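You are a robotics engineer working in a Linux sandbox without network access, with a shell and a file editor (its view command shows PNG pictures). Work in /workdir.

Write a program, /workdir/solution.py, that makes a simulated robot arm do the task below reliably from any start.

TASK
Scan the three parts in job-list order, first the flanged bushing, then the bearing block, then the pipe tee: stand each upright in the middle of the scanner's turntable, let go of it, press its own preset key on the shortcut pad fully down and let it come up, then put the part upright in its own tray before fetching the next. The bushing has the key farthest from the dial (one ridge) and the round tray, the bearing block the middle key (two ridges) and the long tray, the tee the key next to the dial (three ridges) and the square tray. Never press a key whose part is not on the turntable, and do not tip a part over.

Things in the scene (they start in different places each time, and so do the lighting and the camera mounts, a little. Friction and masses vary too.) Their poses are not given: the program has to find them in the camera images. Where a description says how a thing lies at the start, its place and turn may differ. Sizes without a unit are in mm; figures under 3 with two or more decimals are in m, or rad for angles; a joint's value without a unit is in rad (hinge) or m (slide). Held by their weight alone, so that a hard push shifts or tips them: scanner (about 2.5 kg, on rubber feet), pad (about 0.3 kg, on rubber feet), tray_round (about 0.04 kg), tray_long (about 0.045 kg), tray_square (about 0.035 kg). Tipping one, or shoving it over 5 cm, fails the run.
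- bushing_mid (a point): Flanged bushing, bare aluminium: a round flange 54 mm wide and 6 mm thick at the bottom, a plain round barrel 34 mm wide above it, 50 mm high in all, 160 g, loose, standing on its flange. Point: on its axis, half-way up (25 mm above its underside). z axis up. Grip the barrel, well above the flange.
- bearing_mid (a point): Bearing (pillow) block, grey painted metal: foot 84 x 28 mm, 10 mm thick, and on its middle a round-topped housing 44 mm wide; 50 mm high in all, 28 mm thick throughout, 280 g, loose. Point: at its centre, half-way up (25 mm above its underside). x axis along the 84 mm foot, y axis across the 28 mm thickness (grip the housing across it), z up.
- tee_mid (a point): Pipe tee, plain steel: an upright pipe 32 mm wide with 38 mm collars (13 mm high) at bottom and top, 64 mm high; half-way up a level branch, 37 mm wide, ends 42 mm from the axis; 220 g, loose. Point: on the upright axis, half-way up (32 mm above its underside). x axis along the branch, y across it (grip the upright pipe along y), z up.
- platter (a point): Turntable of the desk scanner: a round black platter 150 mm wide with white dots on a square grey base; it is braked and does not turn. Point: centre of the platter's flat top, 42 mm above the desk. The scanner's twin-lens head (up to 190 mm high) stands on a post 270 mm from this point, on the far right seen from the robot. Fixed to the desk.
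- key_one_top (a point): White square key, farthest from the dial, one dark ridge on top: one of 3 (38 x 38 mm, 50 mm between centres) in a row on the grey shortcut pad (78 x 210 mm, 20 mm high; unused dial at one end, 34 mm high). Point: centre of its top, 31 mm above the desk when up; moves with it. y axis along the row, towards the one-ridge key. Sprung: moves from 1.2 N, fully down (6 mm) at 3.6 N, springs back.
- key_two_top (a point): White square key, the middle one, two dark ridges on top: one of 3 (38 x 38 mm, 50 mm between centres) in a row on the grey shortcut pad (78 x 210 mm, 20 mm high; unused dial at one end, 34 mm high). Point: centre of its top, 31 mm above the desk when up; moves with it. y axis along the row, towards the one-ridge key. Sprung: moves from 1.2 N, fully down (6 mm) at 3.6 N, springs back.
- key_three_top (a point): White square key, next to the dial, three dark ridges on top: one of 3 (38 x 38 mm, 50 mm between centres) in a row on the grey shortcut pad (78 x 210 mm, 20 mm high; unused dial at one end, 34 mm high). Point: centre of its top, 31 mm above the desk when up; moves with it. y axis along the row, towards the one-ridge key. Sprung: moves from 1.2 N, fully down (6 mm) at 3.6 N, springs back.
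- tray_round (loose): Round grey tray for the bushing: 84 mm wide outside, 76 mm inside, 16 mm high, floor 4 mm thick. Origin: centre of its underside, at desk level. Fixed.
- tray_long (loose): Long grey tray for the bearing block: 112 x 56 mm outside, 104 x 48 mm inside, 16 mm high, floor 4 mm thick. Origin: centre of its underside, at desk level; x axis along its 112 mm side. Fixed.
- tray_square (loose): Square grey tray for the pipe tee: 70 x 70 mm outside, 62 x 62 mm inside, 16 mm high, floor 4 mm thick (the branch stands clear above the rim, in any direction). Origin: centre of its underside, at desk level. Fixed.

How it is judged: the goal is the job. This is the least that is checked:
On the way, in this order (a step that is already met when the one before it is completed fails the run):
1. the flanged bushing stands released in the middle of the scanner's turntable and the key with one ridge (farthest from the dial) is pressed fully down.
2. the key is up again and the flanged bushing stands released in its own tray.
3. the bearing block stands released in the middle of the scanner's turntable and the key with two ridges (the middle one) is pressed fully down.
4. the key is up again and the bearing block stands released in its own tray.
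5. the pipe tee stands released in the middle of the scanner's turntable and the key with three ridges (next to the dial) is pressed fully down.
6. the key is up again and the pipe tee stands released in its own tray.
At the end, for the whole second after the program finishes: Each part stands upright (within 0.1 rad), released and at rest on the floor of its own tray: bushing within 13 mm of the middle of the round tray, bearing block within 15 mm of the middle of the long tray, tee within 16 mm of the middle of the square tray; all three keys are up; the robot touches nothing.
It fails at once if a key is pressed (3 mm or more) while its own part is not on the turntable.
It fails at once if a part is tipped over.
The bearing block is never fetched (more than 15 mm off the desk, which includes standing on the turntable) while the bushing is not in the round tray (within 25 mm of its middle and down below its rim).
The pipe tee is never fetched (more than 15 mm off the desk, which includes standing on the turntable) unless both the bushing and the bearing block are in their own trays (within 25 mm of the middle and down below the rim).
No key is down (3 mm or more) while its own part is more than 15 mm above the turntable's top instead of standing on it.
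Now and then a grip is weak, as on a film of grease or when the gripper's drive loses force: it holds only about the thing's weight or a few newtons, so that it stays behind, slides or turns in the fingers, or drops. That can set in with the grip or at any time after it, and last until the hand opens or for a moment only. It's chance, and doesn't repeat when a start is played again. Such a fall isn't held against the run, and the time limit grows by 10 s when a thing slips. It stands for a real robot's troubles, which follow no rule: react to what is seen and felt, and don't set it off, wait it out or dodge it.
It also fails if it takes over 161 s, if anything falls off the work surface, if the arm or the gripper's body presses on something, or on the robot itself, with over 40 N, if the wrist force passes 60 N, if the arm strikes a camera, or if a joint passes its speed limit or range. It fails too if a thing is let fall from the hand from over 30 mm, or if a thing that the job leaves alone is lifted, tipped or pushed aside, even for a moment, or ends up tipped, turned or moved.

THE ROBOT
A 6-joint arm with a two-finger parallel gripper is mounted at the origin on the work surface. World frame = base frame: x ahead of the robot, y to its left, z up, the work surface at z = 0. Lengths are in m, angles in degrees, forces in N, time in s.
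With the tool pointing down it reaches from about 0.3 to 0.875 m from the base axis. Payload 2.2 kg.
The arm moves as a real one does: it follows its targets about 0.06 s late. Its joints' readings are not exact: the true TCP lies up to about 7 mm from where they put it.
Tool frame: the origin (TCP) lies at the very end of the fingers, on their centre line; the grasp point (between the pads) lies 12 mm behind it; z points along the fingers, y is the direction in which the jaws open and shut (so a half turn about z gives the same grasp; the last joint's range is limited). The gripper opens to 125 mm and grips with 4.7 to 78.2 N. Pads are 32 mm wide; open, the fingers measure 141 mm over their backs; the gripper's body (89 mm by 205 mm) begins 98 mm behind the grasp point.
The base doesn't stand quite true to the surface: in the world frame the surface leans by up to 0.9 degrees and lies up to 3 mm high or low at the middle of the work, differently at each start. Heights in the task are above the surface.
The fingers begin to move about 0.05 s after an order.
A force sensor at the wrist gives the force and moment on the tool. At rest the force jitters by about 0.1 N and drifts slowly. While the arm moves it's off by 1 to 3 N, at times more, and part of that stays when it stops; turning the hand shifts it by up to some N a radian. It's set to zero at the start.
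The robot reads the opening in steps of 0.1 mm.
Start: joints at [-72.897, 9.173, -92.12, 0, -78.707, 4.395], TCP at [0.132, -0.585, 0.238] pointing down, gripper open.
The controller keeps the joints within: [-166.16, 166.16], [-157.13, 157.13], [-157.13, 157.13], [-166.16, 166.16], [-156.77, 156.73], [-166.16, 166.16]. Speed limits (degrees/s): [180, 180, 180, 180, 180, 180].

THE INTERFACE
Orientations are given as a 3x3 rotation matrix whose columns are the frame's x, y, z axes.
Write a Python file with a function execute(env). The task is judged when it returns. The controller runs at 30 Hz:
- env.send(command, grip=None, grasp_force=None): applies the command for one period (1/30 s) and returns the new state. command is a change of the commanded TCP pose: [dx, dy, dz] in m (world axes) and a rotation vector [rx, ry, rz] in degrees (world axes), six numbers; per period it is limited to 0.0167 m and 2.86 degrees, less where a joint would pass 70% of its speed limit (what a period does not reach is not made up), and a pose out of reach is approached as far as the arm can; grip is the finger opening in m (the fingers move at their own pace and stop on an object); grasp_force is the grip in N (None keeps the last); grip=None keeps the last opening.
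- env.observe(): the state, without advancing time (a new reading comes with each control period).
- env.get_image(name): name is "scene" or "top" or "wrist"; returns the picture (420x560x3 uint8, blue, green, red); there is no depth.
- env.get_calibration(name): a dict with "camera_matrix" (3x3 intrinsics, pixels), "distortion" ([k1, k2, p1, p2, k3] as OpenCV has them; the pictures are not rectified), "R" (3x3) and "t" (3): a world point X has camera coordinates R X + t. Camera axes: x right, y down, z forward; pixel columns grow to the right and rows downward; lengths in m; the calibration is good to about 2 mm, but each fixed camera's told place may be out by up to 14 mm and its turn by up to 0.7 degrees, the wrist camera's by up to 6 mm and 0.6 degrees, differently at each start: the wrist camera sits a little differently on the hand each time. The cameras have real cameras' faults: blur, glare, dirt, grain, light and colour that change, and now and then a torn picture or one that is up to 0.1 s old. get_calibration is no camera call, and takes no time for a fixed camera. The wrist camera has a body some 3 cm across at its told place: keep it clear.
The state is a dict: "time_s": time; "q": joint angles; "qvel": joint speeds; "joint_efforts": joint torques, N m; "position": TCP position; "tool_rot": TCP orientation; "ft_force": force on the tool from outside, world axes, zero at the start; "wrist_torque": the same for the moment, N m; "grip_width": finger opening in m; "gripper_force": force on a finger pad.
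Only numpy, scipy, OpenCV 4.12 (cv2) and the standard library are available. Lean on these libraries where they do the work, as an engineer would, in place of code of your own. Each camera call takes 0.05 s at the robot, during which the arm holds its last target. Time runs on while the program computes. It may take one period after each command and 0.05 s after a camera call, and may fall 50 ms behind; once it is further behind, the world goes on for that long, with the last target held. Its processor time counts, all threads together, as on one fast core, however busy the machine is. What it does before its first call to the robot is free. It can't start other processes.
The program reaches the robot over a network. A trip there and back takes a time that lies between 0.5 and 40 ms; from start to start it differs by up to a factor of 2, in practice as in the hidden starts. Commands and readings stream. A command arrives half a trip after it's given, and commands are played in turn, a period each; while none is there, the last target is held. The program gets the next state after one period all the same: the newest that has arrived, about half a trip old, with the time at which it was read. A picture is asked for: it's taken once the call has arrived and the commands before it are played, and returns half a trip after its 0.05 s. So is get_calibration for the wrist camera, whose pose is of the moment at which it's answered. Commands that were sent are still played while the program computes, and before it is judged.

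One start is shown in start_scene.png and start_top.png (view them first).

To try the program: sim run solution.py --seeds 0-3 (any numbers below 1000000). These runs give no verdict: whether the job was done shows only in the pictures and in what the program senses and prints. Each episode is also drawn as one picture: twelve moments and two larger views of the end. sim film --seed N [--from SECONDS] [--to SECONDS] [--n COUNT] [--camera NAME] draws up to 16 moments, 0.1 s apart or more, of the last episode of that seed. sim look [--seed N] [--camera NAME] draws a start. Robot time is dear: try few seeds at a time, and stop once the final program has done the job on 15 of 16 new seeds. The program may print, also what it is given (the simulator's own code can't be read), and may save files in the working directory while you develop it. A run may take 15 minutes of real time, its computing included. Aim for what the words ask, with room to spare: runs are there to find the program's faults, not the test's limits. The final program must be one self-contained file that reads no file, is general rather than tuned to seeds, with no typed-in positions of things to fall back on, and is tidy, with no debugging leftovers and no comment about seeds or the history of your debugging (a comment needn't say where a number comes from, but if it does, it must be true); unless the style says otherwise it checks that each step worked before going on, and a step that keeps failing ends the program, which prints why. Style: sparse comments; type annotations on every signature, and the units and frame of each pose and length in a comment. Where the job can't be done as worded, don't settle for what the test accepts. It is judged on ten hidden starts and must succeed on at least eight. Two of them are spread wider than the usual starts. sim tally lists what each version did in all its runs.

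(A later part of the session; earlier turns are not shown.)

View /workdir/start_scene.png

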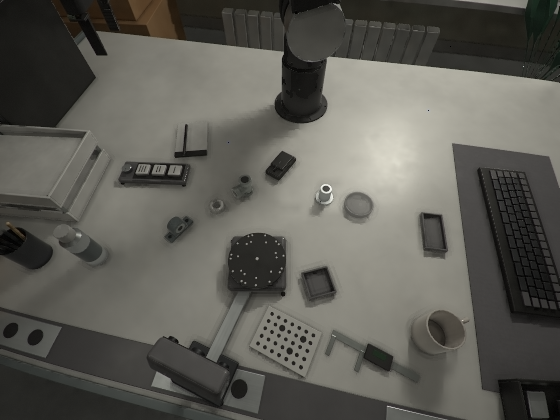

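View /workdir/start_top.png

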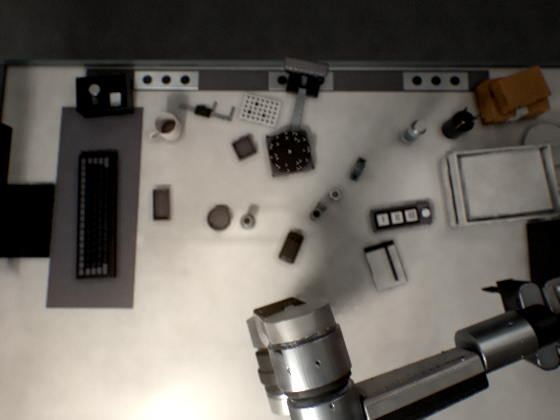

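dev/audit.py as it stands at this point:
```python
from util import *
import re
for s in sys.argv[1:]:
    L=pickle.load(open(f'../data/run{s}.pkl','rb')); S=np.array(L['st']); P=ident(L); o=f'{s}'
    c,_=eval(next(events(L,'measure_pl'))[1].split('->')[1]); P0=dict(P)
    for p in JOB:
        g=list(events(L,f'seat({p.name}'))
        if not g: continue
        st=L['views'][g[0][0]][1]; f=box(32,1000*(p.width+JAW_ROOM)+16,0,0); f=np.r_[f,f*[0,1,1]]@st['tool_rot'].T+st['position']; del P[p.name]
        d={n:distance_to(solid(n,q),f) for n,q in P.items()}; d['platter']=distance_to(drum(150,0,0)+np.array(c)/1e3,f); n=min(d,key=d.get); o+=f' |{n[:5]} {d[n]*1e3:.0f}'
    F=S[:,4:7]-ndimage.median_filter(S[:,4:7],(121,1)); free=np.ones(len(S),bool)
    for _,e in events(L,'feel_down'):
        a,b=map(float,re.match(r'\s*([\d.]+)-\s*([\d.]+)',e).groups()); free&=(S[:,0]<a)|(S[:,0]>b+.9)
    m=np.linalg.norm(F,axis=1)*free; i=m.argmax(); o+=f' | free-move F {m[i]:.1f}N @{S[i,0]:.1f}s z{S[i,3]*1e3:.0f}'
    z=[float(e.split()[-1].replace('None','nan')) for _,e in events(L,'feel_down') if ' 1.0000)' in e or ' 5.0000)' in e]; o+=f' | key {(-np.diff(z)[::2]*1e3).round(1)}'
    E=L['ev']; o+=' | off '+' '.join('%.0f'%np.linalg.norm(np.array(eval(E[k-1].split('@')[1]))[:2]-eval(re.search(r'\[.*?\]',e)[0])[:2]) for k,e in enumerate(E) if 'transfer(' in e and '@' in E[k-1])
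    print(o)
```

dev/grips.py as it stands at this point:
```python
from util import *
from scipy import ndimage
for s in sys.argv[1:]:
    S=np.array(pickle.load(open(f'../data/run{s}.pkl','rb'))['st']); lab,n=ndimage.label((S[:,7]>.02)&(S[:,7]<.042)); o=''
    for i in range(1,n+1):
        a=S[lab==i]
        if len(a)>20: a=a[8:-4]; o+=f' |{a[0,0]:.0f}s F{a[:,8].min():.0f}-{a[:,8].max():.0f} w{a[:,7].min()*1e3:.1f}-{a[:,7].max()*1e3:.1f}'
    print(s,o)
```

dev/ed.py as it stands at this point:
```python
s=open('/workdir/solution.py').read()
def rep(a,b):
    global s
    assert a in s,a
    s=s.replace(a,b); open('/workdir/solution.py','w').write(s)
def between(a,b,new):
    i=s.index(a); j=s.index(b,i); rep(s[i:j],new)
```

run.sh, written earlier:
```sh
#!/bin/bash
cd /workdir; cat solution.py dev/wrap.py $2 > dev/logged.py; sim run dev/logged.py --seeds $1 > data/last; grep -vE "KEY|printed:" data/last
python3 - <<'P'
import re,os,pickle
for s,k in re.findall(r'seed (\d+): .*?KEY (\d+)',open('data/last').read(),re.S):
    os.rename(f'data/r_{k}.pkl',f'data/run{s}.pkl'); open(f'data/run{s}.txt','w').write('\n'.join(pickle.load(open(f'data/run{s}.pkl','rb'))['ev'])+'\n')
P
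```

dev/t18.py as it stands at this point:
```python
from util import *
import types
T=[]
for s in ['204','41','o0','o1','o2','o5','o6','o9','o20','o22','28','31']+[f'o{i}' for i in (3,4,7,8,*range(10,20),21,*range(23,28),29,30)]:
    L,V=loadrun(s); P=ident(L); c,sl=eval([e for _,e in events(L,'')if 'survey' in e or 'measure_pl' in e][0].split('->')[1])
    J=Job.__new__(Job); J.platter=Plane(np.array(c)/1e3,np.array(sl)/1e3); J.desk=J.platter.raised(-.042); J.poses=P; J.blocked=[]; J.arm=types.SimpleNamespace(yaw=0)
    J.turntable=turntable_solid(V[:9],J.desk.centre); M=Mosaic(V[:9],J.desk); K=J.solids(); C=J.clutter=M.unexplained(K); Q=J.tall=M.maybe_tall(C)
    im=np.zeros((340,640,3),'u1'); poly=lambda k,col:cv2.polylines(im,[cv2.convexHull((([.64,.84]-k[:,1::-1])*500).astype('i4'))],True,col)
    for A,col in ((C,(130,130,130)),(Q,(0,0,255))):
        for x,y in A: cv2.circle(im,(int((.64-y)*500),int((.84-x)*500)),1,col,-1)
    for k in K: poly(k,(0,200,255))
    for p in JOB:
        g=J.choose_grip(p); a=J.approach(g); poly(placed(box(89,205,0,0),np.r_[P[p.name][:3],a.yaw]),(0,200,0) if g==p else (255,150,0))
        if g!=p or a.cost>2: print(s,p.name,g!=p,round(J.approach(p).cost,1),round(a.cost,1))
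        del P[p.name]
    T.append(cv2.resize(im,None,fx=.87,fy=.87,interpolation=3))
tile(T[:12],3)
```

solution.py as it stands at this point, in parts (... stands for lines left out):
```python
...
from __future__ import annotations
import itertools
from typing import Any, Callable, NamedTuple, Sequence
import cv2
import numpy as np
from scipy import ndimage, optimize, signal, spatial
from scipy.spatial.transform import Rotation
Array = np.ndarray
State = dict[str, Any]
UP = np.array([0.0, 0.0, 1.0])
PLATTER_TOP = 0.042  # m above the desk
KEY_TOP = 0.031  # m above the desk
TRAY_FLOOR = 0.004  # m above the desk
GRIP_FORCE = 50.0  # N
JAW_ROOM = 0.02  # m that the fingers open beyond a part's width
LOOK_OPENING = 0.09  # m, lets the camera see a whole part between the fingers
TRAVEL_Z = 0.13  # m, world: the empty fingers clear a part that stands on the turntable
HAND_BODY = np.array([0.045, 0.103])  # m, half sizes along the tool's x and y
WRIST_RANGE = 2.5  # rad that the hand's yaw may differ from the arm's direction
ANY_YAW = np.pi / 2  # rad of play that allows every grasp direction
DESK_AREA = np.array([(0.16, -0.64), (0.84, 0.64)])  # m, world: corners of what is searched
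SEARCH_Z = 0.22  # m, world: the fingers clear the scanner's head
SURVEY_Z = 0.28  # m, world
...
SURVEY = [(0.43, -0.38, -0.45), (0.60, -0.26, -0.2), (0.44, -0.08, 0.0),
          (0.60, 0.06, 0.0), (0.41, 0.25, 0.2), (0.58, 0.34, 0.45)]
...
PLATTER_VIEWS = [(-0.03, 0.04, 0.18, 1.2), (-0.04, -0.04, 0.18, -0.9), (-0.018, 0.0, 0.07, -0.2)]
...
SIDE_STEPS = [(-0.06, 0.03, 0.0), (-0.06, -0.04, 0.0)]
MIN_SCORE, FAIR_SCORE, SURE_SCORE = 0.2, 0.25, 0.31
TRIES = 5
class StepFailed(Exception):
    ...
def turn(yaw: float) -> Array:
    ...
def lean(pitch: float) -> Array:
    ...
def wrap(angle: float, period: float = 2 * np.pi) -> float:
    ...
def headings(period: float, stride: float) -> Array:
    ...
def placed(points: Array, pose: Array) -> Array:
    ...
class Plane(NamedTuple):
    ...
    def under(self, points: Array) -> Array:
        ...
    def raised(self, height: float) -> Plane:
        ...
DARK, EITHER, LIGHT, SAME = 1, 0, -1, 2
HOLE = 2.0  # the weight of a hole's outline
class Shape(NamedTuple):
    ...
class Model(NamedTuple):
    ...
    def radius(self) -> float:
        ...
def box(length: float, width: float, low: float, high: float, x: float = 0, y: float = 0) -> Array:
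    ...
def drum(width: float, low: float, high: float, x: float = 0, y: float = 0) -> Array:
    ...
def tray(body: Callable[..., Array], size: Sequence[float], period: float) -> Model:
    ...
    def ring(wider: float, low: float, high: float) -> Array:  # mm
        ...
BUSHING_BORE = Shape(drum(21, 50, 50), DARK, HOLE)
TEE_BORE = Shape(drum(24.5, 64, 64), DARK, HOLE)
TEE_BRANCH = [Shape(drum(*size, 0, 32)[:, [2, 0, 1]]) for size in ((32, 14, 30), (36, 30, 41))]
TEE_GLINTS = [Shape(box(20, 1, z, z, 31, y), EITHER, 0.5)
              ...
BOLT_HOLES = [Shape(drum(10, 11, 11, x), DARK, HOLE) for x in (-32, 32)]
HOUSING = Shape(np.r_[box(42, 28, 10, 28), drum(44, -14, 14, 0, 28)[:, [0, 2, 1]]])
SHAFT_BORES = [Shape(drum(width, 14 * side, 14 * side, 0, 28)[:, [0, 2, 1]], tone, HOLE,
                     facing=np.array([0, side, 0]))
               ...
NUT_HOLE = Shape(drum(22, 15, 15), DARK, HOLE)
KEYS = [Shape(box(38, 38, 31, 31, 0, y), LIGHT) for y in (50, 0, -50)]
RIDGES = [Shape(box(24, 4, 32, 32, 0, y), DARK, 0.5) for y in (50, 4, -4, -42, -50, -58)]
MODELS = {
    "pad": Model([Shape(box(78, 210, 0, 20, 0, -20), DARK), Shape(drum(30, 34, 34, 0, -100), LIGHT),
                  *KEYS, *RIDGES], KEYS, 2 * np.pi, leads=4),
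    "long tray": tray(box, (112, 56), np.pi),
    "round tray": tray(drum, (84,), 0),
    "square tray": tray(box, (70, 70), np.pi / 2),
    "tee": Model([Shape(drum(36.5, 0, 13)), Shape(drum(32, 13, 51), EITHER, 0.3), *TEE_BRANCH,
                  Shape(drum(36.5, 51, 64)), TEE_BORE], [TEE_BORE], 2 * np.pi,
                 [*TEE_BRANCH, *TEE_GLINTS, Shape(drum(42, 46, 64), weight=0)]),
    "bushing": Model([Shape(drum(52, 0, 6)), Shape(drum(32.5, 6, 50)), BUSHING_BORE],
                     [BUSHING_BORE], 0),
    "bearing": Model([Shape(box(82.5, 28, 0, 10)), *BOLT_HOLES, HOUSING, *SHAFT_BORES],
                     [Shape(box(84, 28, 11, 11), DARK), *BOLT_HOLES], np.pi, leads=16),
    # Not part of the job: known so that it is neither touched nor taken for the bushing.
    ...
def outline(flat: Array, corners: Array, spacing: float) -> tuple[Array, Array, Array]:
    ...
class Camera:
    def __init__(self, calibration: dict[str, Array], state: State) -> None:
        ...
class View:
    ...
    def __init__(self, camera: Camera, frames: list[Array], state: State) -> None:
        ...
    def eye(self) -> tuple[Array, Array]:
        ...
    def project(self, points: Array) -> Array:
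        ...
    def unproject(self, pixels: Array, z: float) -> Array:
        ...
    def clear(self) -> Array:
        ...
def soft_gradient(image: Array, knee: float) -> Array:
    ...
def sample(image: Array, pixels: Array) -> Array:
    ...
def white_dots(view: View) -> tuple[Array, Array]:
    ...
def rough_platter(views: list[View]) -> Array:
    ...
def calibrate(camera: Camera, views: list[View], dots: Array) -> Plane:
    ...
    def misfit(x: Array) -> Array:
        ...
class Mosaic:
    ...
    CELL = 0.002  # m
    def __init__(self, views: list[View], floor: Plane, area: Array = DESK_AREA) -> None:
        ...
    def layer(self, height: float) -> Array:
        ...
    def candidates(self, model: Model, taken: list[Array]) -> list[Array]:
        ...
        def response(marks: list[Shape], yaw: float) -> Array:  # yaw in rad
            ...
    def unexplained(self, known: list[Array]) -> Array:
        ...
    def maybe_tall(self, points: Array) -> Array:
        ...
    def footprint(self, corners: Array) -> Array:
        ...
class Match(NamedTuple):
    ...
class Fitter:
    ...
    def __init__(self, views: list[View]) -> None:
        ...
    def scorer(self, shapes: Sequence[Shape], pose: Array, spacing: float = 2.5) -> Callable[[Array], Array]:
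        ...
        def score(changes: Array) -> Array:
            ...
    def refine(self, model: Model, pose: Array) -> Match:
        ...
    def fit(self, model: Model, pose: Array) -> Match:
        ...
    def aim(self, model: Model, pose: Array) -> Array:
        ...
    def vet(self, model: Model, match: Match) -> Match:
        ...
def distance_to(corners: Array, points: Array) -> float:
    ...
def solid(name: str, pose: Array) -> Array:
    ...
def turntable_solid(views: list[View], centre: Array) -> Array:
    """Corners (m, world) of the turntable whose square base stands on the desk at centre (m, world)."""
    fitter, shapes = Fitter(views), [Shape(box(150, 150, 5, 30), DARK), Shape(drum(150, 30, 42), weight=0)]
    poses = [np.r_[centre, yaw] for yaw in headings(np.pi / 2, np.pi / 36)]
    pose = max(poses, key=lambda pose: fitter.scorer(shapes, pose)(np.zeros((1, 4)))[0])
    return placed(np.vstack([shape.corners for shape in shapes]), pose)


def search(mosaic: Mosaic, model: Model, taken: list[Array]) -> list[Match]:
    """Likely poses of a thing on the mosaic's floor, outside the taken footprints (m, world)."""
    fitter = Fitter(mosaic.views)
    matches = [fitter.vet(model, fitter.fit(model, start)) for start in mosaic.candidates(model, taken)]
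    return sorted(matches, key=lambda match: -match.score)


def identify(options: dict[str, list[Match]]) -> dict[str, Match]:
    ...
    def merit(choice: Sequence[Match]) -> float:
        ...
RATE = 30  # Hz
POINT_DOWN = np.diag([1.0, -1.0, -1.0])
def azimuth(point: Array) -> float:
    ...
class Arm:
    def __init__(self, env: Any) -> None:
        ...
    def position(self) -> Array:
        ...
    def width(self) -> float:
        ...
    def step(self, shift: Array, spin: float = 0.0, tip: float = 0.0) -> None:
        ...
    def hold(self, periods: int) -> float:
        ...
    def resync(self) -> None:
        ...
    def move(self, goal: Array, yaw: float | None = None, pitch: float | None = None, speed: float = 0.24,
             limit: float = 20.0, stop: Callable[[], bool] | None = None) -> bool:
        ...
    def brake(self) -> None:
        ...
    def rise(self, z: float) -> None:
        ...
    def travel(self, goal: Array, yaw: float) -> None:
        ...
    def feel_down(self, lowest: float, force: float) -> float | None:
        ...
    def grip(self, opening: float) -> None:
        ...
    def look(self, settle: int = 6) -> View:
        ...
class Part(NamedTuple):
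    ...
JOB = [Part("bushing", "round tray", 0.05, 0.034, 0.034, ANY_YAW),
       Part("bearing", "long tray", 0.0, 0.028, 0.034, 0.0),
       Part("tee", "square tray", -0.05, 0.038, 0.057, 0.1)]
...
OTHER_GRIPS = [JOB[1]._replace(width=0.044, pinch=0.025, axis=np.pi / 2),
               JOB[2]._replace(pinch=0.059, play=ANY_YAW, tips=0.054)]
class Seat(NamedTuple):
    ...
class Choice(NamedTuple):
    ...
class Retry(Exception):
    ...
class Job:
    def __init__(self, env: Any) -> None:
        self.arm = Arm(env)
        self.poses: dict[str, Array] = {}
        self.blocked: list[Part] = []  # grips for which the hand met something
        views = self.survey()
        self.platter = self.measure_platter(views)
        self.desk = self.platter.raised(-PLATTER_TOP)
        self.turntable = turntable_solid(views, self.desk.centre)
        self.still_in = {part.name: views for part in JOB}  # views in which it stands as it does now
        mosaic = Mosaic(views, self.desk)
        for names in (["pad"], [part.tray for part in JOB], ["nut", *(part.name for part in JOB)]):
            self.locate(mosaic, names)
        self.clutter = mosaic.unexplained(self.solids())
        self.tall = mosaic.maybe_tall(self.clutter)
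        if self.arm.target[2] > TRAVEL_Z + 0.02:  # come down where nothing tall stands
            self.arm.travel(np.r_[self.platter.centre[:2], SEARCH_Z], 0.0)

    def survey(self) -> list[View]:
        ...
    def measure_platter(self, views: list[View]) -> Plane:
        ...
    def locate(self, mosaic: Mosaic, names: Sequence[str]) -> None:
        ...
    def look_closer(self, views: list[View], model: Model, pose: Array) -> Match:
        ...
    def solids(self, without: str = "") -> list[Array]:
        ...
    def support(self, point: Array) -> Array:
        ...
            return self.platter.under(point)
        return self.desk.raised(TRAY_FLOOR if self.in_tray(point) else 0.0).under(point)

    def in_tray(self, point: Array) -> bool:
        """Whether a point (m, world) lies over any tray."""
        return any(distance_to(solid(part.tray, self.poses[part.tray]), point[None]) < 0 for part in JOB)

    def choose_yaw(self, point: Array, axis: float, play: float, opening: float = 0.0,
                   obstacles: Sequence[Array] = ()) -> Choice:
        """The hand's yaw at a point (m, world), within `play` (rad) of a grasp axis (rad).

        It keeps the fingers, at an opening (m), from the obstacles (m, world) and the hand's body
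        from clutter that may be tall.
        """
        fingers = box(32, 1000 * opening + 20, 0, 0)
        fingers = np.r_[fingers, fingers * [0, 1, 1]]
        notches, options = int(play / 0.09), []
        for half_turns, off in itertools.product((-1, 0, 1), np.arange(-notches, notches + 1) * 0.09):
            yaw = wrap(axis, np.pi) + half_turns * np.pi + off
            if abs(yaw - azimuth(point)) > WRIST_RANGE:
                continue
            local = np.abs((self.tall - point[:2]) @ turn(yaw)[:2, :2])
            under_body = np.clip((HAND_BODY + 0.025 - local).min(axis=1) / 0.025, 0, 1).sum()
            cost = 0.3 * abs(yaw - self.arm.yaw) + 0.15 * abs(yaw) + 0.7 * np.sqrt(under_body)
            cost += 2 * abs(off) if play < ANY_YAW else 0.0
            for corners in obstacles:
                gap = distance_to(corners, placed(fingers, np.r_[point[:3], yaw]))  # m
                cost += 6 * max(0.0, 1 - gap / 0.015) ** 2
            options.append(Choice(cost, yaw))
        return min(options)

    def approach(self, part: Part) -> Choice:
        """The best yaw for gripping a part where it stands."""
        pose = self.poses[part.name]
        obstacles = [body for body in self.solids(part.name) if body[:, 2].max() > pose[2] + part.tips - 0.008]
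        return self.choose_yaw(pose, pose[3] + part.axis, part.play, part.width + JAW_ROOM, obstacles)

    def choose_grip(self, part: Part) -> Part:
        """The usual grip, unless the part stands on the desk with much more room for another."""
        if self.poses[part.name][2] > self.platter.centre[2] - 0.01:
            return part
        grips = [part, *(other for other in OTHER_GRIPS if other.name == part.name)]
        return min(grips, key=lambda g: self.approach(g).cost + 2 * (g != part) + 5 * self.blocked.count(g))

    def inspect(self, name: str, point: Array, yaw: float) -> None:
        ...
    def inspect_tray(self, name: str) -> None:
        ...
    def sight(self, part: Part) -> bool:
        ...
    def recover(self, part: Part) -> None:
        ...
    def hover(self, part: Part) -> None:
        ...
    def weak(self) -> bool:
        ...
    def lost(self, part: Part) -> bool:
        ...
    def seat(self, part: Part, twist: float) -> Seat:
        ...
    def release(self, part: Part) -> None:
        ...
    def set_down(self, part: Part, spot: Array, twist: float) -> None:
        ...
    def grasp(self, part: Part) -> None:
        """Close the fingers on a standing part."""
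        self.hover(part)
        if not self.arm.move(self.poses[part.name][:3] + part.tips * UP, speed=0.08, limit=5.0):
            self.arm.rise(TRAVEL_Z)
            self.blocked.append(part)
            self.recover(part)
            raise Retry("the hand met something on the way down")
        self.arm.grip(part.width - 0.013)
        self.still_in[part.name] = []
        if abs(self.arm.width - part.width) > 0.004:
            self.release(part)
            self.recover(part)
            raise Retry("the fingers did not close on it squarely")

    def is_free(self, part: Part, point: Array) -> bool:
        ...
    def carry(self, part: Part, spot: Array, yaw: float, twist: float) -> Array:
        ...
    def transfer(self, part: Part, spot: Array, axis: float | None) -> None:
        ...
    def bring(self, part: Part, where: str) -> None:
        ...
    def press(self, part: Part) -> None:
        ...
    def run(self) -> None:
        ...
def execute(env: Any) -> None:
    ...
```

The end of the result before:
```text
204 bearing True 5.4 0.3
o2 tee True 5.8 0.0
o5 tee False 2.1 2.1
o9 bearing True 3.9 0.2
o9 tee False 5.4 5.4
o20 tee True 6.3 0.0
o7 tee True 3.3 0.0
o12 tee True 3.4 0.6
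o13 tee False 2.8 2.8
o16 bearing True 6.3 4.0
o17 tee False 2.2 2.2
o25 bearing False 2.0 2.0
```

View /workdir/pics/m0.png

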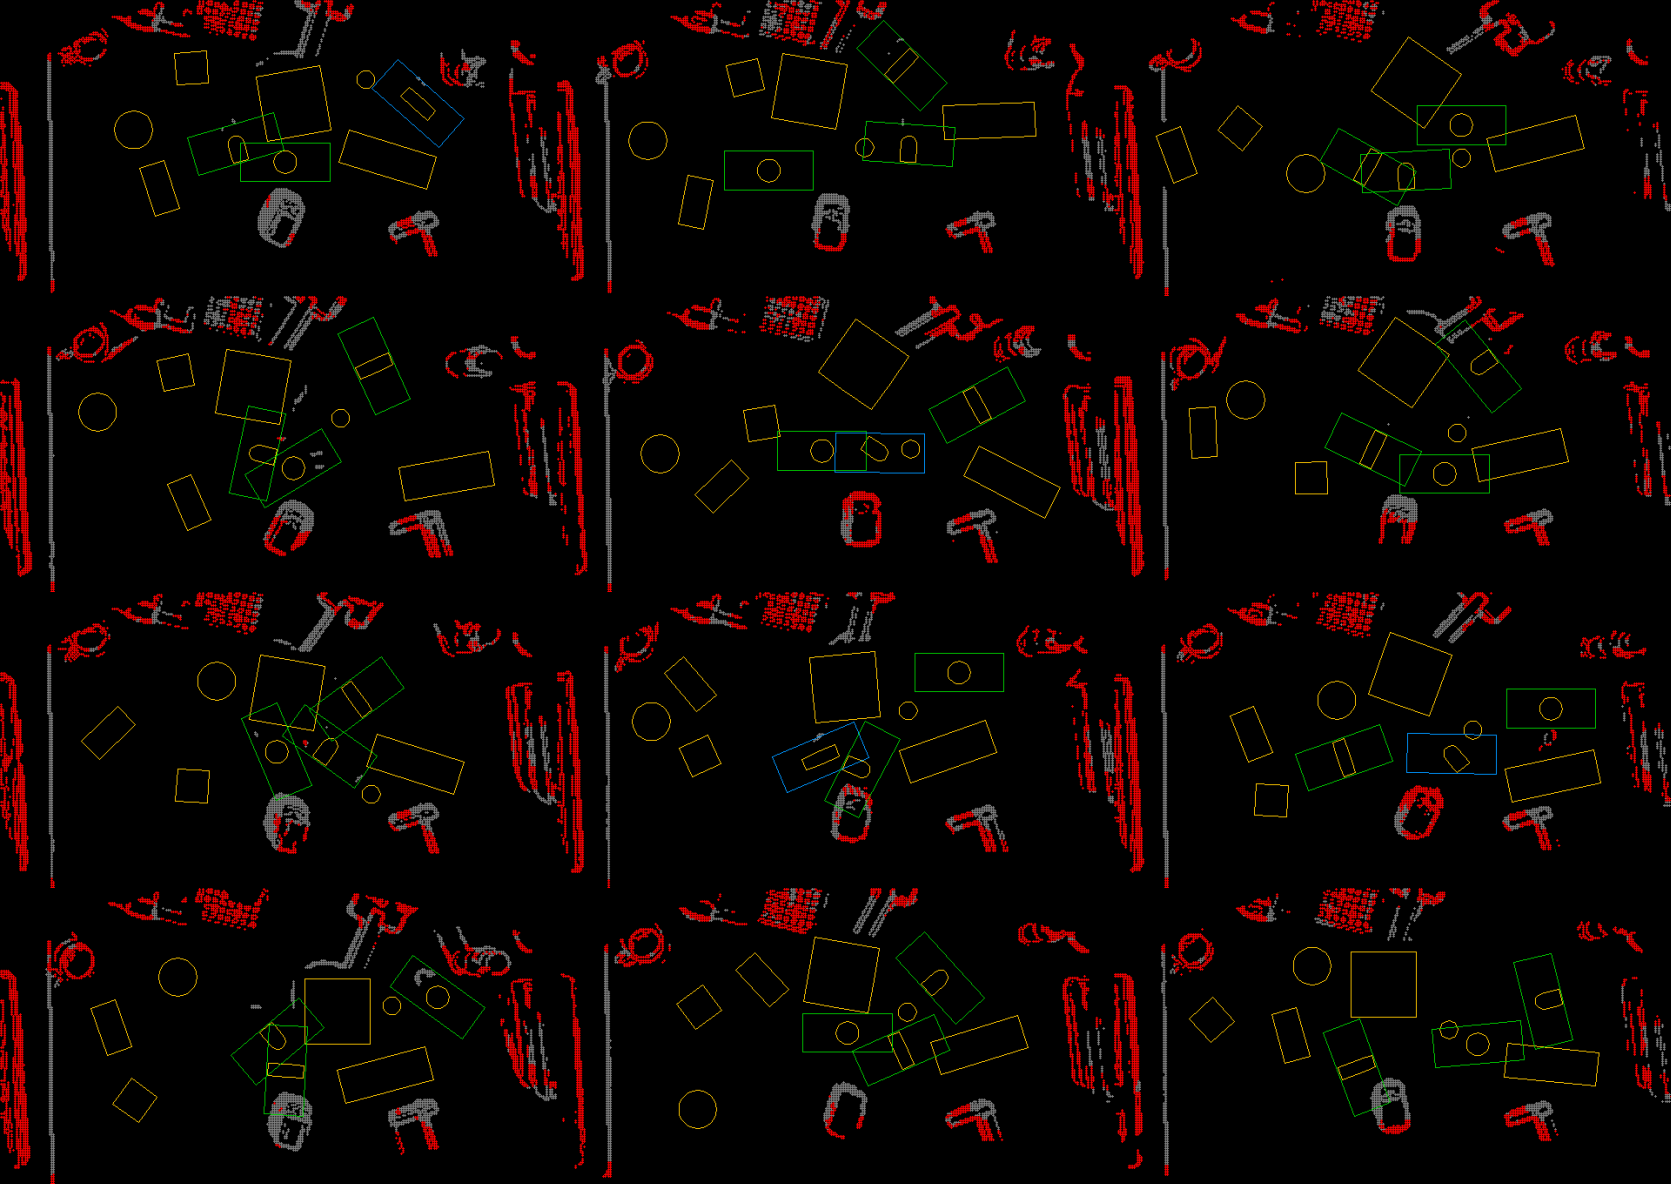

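```bash
cd /workdir/dev; ./run.sh 204,20,7 | grep -v drawn; python3 audit.py 204 20 7; grep -E "\(bearing" ../data/run204.txt | head -7;  grep -hE -m7 "\(tee" ../data/run20.txt ../data/run7.txt; python3 grips.py 204 20 7
```

```text
seed 204: ran (119.65 s, 5.28 s of it while the program computed)
  peaks (forces smoothed over 0.04 s; joint_speed as a share of its limit): {'wrist_N': 15.46, 'joint_speed': 0.52}
    All three parts are scanned and in their trays.
seed 20: ran (135.15 s, 5.58 s of it while the program computed)
  peaks (forces smoothed over 0.04 s; joint_speed as a share of its limit): {'wrist_N': 15.69, 'joint_speed': 0.52}
    Taking the bushing to the turntable: the grip was weak or slipped, so it was put down.
    Taking the bushing to the turntable: the grip was weak or slipped, so it was put down.
    All three parts are scanned and in their trays.
seed 7: ran (118.93 s, 6.03 s of it while the program computed)
  peaks (forces smoothed over 0.04 s; joint_speed as a share of its limit): {'wrist_N': 15.19, 'joint_speed': 0.56}
    All three parts are scanned and in their trays.
3 run
204 |platt 40 |nut 77 |platt 47 | free-move F 3.1N @1.1s z274 | key [5.7 6.2 5.7] | off 2 1 1 1 5 2
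20 |pad 95 |round 73 |nut 18 | free-move F 2.8N @64.7s z127 | key [5.8 5.9 5.5] | off 0 0 1 1 3 0
7 |pad 31 |nut 49 |platt 19 | free-move F 2.8N @11.0s z269 | key [5.9 5.9 6. ] | off 1 0 1 1 1 0
  58.2-  63.5 v21 grasp(bearing) -> None
  64.7-  65.0 v22 seat(bearing 1.5708) -> ([-1.0, 0.0, -20.0],0.0020,0.0000)
  63.5-  67.3 v22 carry(bearing [601.9, -35.1, 40.1] -0.7369 1.5708) -> [601.9, -35.1, 40.1]
  67.3-  67.6 v23 seat(bearing 1.5708) -> ([0.0, 1.0, -18.0],-0.0000,0.0000)
  67.3-  70.5 v23 set_down(bearing [601.9, -35.1, 40.1] 1.5708) -> None
  58.2-  70.8 v24 transfer(bearing [601.9, -35.1, 40.1] None) -> None
  70.8-  77.3 v25 press(bearing) -> None
 103.0- 107.4 v38 grasp(tee) -> None
 108.6- 108.9 v39 seat(tee 3.7716) -> ([0.0, 1.0, -52.0],-0.0020,0.0000)
 107.4- 110.6 v39 carry(tee [652.8, -40.8, 41.2] 0.1030 3.7716) -> [652.8, -40.8, 41.2]
 110.6- 110.9 v40 seat(tee 3.7716) -> ([0.0, 1.0, -52.0],-0.0020,0.0000)
 110.6- 113.8 v40 set_down(tee [652.8, -40.8, 41.2] 3.7716) -> None
 103.0- 114.2 v41 transfer(tee [652.8, -40.8, 41.2] None) -> None
 114.2- 121.2 v42 press(tee) -> None
  88.4-  92.8 v30 grasp(tee) -> None
  93.9-  94.2 v31 seat(tee 1.4400) -> ([0.0, 1.0, -52.0],-0.0020,0.0000)
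  92.8-  95.3 v31 carry(tee [610.4, -47.2, 39.6] 0.4450 1.4400) -> [610.4, -47.2, 39.6]
  95.3-  95.6 v32 seat(tee 1.4400) -> ([0.0, 1.0, -52.0],-0.0020,0.0000)
  95.3-  98.5 v32 set_down(tee [610.4, -47.2, 39.6] 1.4400) -> None
  88.4-  98.9 v33 transfer(tee [610.4, -47.2, 39.6] None) -> None
  98.9- 105.6 v34 press(tee) -> None
204  |34s F50-50 w32.7-32.7 |50s F50-50 w32.7-32.7 |81s F50-50 w27.9-27.9 |94s F24-50 w36.2-36.6 |111s F50-50 w36.2-36.2
20  |36s F14-50 w32.7-33.2 |43s F31-32 w32.9-32.9 |49s F50-50 w32.7-32.7 |67s F50-50 w32.7-32.7 |77s F50-50 w27.9-27.9 |95s F50-50 w27.9-27.9 |108s F19-50 w36.9-37.3 |125s F50-50 w36.2-36.2
7  |35s F50-50 w32.8-32.8 |52s F50-50 w32.8-32.8 |63s F50-50 w27.9-27.9 |80s F50-50 w27.9-27.9 |93s F50-50 w36.8-36.8 |110s F50-50 w36.2-36.2
```

```bash
cd /workdir; python3 - <<'E'
import sys; sys.path.insert(0,'dev')
from ed import *
rep('''        obstacles = [body for body in self.solids(part.name) if body[:, 2].max() > pose[2] + part.tips - 0.008]
''','''        lowest = pose[2] + part.tips - 0.008  # m, world: the fingers pass over anything lower
        obstacles = [body for body in self.solids(part.name) if body[:, 2].max() > lowest]
''')
rep("unless the part stands on the desk with much more room for another","unless the part is off the turntable and another has much more room")
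import ast,re
t=open('solution.py').read(); T=ast.parse(t)
for n in ast.walk(T):
    if isinstance(n,ast.FunctionDef):
        if n.returns is None or any(a.annotation is None and a.arg!='self' for a in n.args.args): print('unannotated',n.name)
        if len(re.findall(r'\b'+n.name+r'\b',t))<2: print('unused',n.name)
print([w for w in set(re.findall(r'\b[A-Z_]{3,}\b',t)) if len(re.findall(r'\b'+w+r'\b',t))<2], max(map(len,t.splitlines())), 'seed' in t)
E
md5sum solution.py; sim run solution.py --seeds 300-307 | grep -v printed:
```

```text
unused execute
['INTER_LINEAR'] 110 False
a8b058cbf9b9a1e08a4f80446607ef62  solution.py
seed 300: ran (122.05 s, 6.17 s of it while the program computed)
  peaks (forces smoothed over 0.04 s; joint_speed as a share of its limit): {'wrist_N': 13.72, 'joint_speed': 0.52}
    All three parts are scanned and in their trays.
seed 301: ran (136.53 s, 6.29 s of it while the program computed)
  peaks (forces smoothed over 0.04 s; joint_speed as a share of its limit): {'wrist_N': 13.65, 'joint_speed': 0.52}
    Taking the bearing to the turntable: the grip was weak or slipped, so it was put down.
    Taking the bearing to the turntable: the grip was weak or slipped, so it was put down.
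    All three parts are scanned and in their trays.
seed 302: ran (133.68 s, 7.33 s of it while the program computed)
  peaks (forces smoothed over 0.04 s; joint_speed as a share of its limit): {'wrist_N': 16.29, 'joint_speed': 0.53}
    Taking the bearing to the turntable: the hand met something on the way down.
    All three parts are scanned and in their trays.
seed 303: ran (124.08 s, 5.51 s of it while the program computed)
  peaks (forces smoothed over 0.04 s; joint_speed as a share of its limit): {'wrist_N': 13.77, 'joint_speed': 0.57}
    All three parts are scanned and in their trays.
seed 304: ran (120.43 s, 6.78 s of it while the program computed)
  peaks (forces smoothed over 0.04 s; joint_speed as a share of its limit): {'wrist_N': 17.46, 'joint_speed': 0.53}
    All three parts are scanned and in their trays.
seed 305: ran (123.6 s, 6.09 s of it while the program computed)
  peaks (forces smoothed over 0.04 s; joint_speed as a share of its limit): {'wrist_N': 15.23, 'joint_speed': 0.56}
    All three parts are scanned and in their trays.
seed 306: ran (126.57 s, 5.43 s of it while the program computed)
  peaks (forces smoothed over 0.04 s; joint_speed as a share of its limit): {'wrist_N': 14.02, 'joint_speed': 0.51}
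    Taking the bushing to the round tray: the grip was weak or slipped, so it was put down.
    All three parts are scanned and in their trays.
seed 307: ran (120.77 s, 5.29 s of it while the program computed)
  peaks (forces smoothed over 0.04 s; joint_speed as a share of its limit): {'wrist_N': 14.34, 'joint_speed': 0.54}
    All three parts are scanned and in their trays.
seed 300 drawn, picture: /workdir/pics/film_85_300.png
seed 301 drawn, picture: /workdir/pics/film_85_301.png
seed 302 drawn, picture: /workdir/pics/film_85_302.png
seed 303 drawn, picture: /workdir/pics/film_85_303.png
seed 304 drawn, picture: /workdir/pics/film_85_304.png
seed 305 drawn, picture: /workdir/pics/film_85_305.png
seed 306 drawn, picture: /workdir/pics/film_85_306.png
seed 307 drawn, picture: /workdir/pics/film_85_307.png
8 run
```

```bash
cd /workdir; sim film --seed 302 --from 61 --to 68.5 --n 16 --camera wrist; cp $(ls -t pics/part_* | head -1) pics/m0.png
```

View /workdir/pics/film_85_302.png

View /workdir/pics/m0.png

```text
picture: /workdir/pics/part_5_302.png
```

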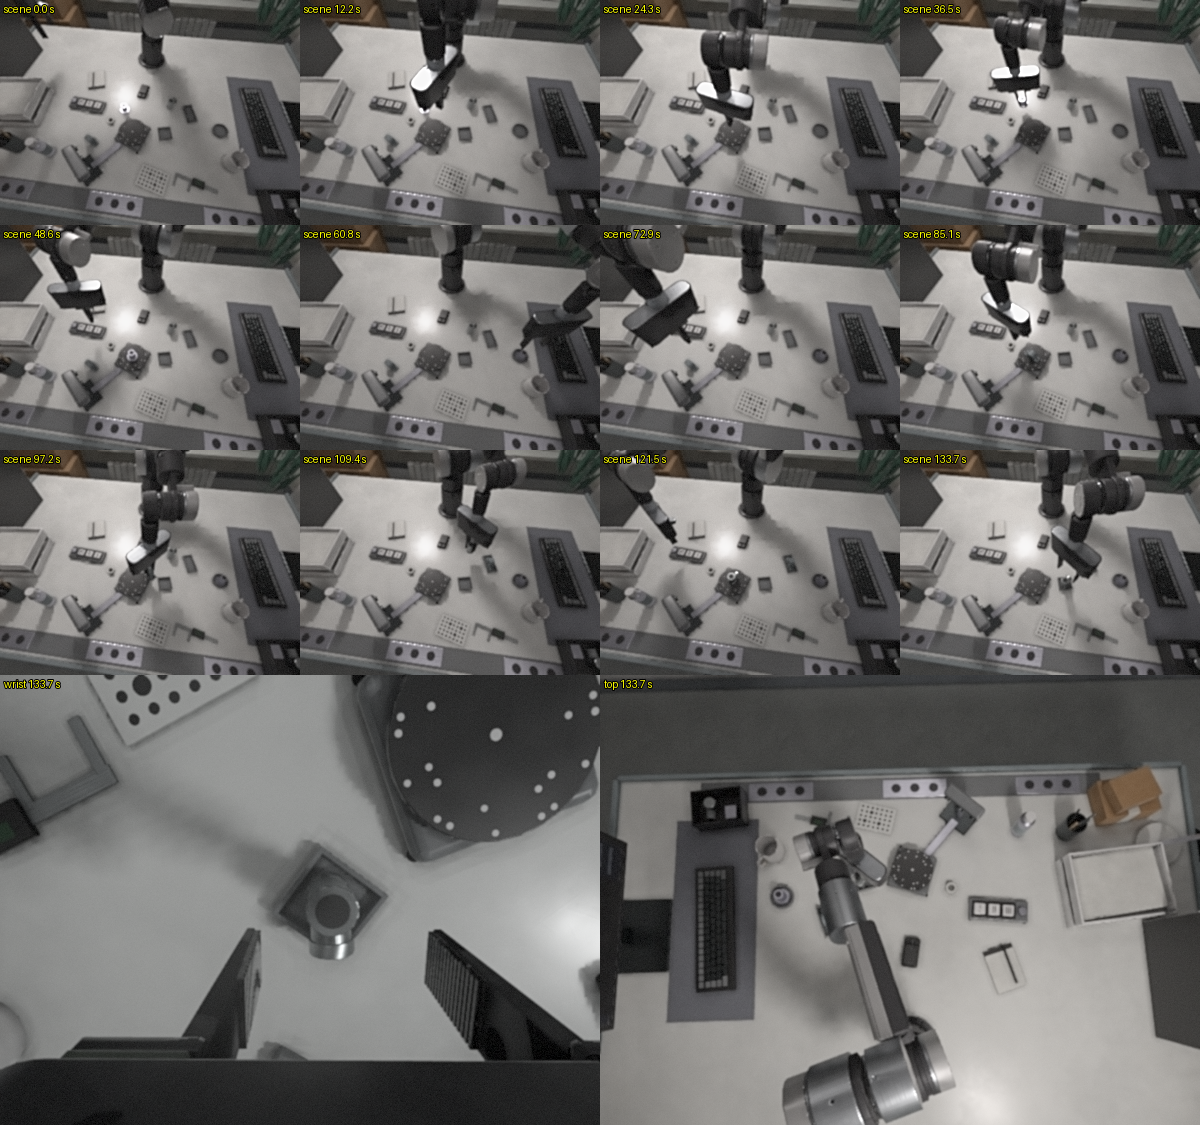

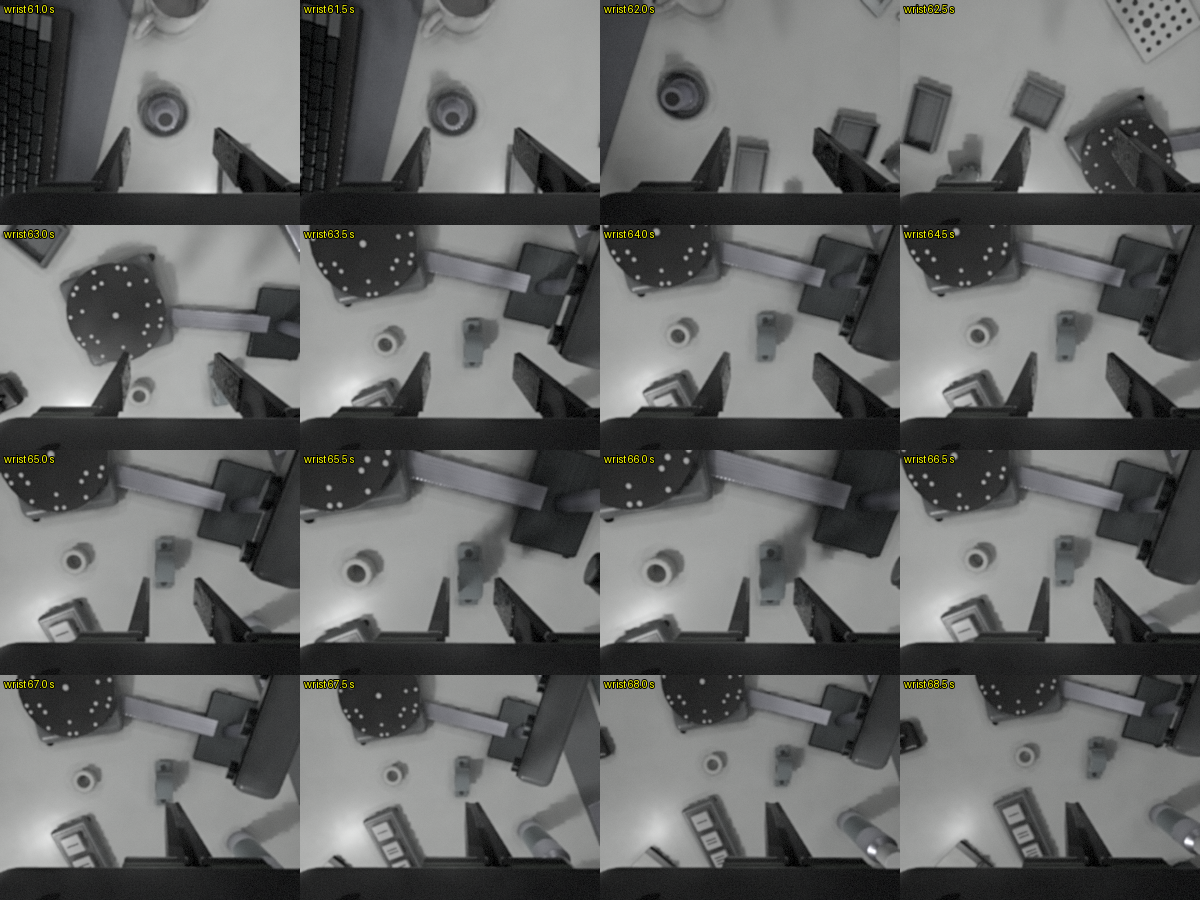

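```bash
cd /workdir/dev; cp ../solution.py v5.py; python3 - <<'E'
from ed import *
rep('''def search(''','''def scanner_head(views: list[View], centre: Array) -> Array:
    """World x and y (m) under the scanner's head, which ends the rail from the turntable's centre."""
    fitter = Fitter(views)
    shapes = [Shape(box(80, 120, 0, 8, 265), DARK, 0.5), Shape(box(150, 30, 0, 10, 165))]
    poses = [np.r_[centre, yaw] for yaw in np.arange(-2.0, 0.8, 0.02)]
    pose = max(poses, key=lambda pose: fitter.scorer(shapes, pose)(np.zeros((1, 4)))[0])
    head = itertools.product(range(230, 305, 5), range(-90, 95, 5), (0,))  # mm, x along the rail
    return placed(np.array(list(head)) / 1000, pose)[:, :2]


def search(''')
rep("self.tall = mosaic.maybe_tall(self.clutter)","self.tall = np.vstack([mosaic.maybe_tall(self.clutter), scanner_head(views, self.desk.centre)])")
between("            local = np.abs((self.tall","            cost += 2 * abs(off)",'''            cost = 0.3 * abs(yaw - self.arm.yaw) + 0.15 * abs(yaw) + 0.7 * np.sqrt(self.crowding(point, yaw))
''')
rep("    def choose_yaw(",'''    def crowding(self, point: Array, yaw: float) -> float:
        """How many tall points lie under or near the hand's body at a point (m, world) and yaw (rad)."""
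        local = np.abs((self.tall - point[:2]) @ turn(yaw)[:2, :2])
        return float(np.clip((HAND_BODY + 0.025 - local).min(axis=1) / 0.025, 0, 1).sum())

    def choose_yaw(''')
rep('''        if not self.arm.move(self.poses[part.name][:3] + part.tips * UP, speed=0.08, limit=5.0):''','''        speed = 0.025 if self.crowding(self.arm.target, self.arm.yaw) > 1 else 0.08  # m/s
        if not self.arm.move(self.poses[part.name][:3] + part.tips * UP, speed=speed, limit=5.0):''')
E
./run.sh 302 dev/only.py | head -1; sed -i "s/Q=J.tall=M.maybe_tall(C)/Q=M.maybe_tall(C); H=scanner_head(V[:9],J.desk.centre); J.tall=np.r_[Q,H]/; s/\['204','41'/['302','204','41'/; s/for k in K: poly(k,(0,200,255))/for k in K+[H]: poly(k,(0,200,255))/; s/tile(T\[:12\],3)/tile([t[:200,170:500] for t in T],5)/; s/(.84-x)/(1.-x)/; s/\[.64,.84\]/[.64,1.]/" t18.py; python3 t18.py
```

View /workdir/pics/m0.png

```text
seed 302: ran (27.68 s, 5.79 s of it while the program computed)
302 bearing True 10.8 5.9
302 tee False 2.0 2.0
204 bearing True 5.4 0.3
41 bearing True 2.9 0.4
o2 tee True 5.8 0.0
o5 tee False 2.1 2.1
o9 bearing True 3.9 0.2
o9 tee False 5.4 5.4
o20 tee True 6.3 0.0
o7 tee True 3.3 0.0
o12 tee True 3.4 0.6
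o13 tee False 2.8 2.8
o16 bearing True 6.3 4.0
o17 tee False 2.2 2.2
o25 bearing False 2.0 2.0
```

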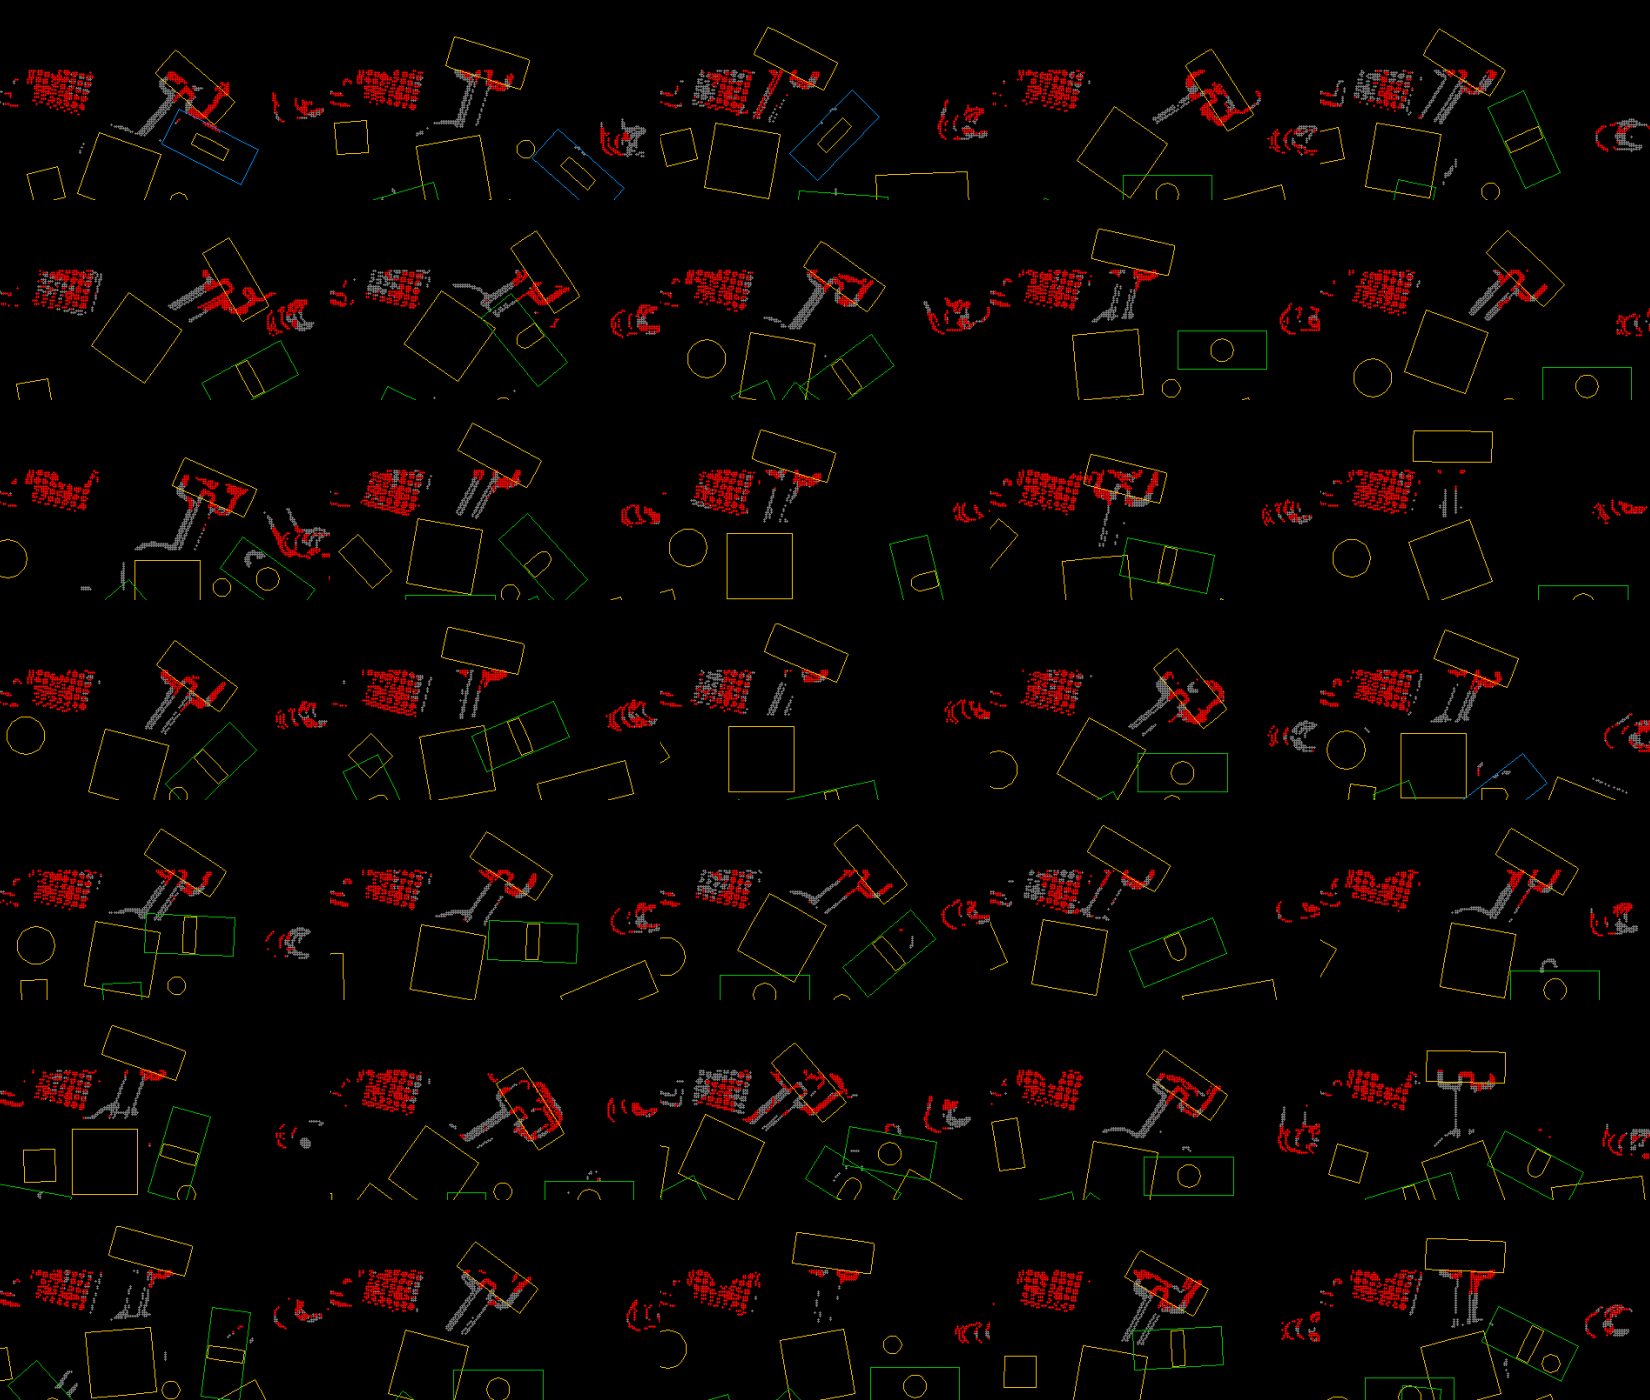

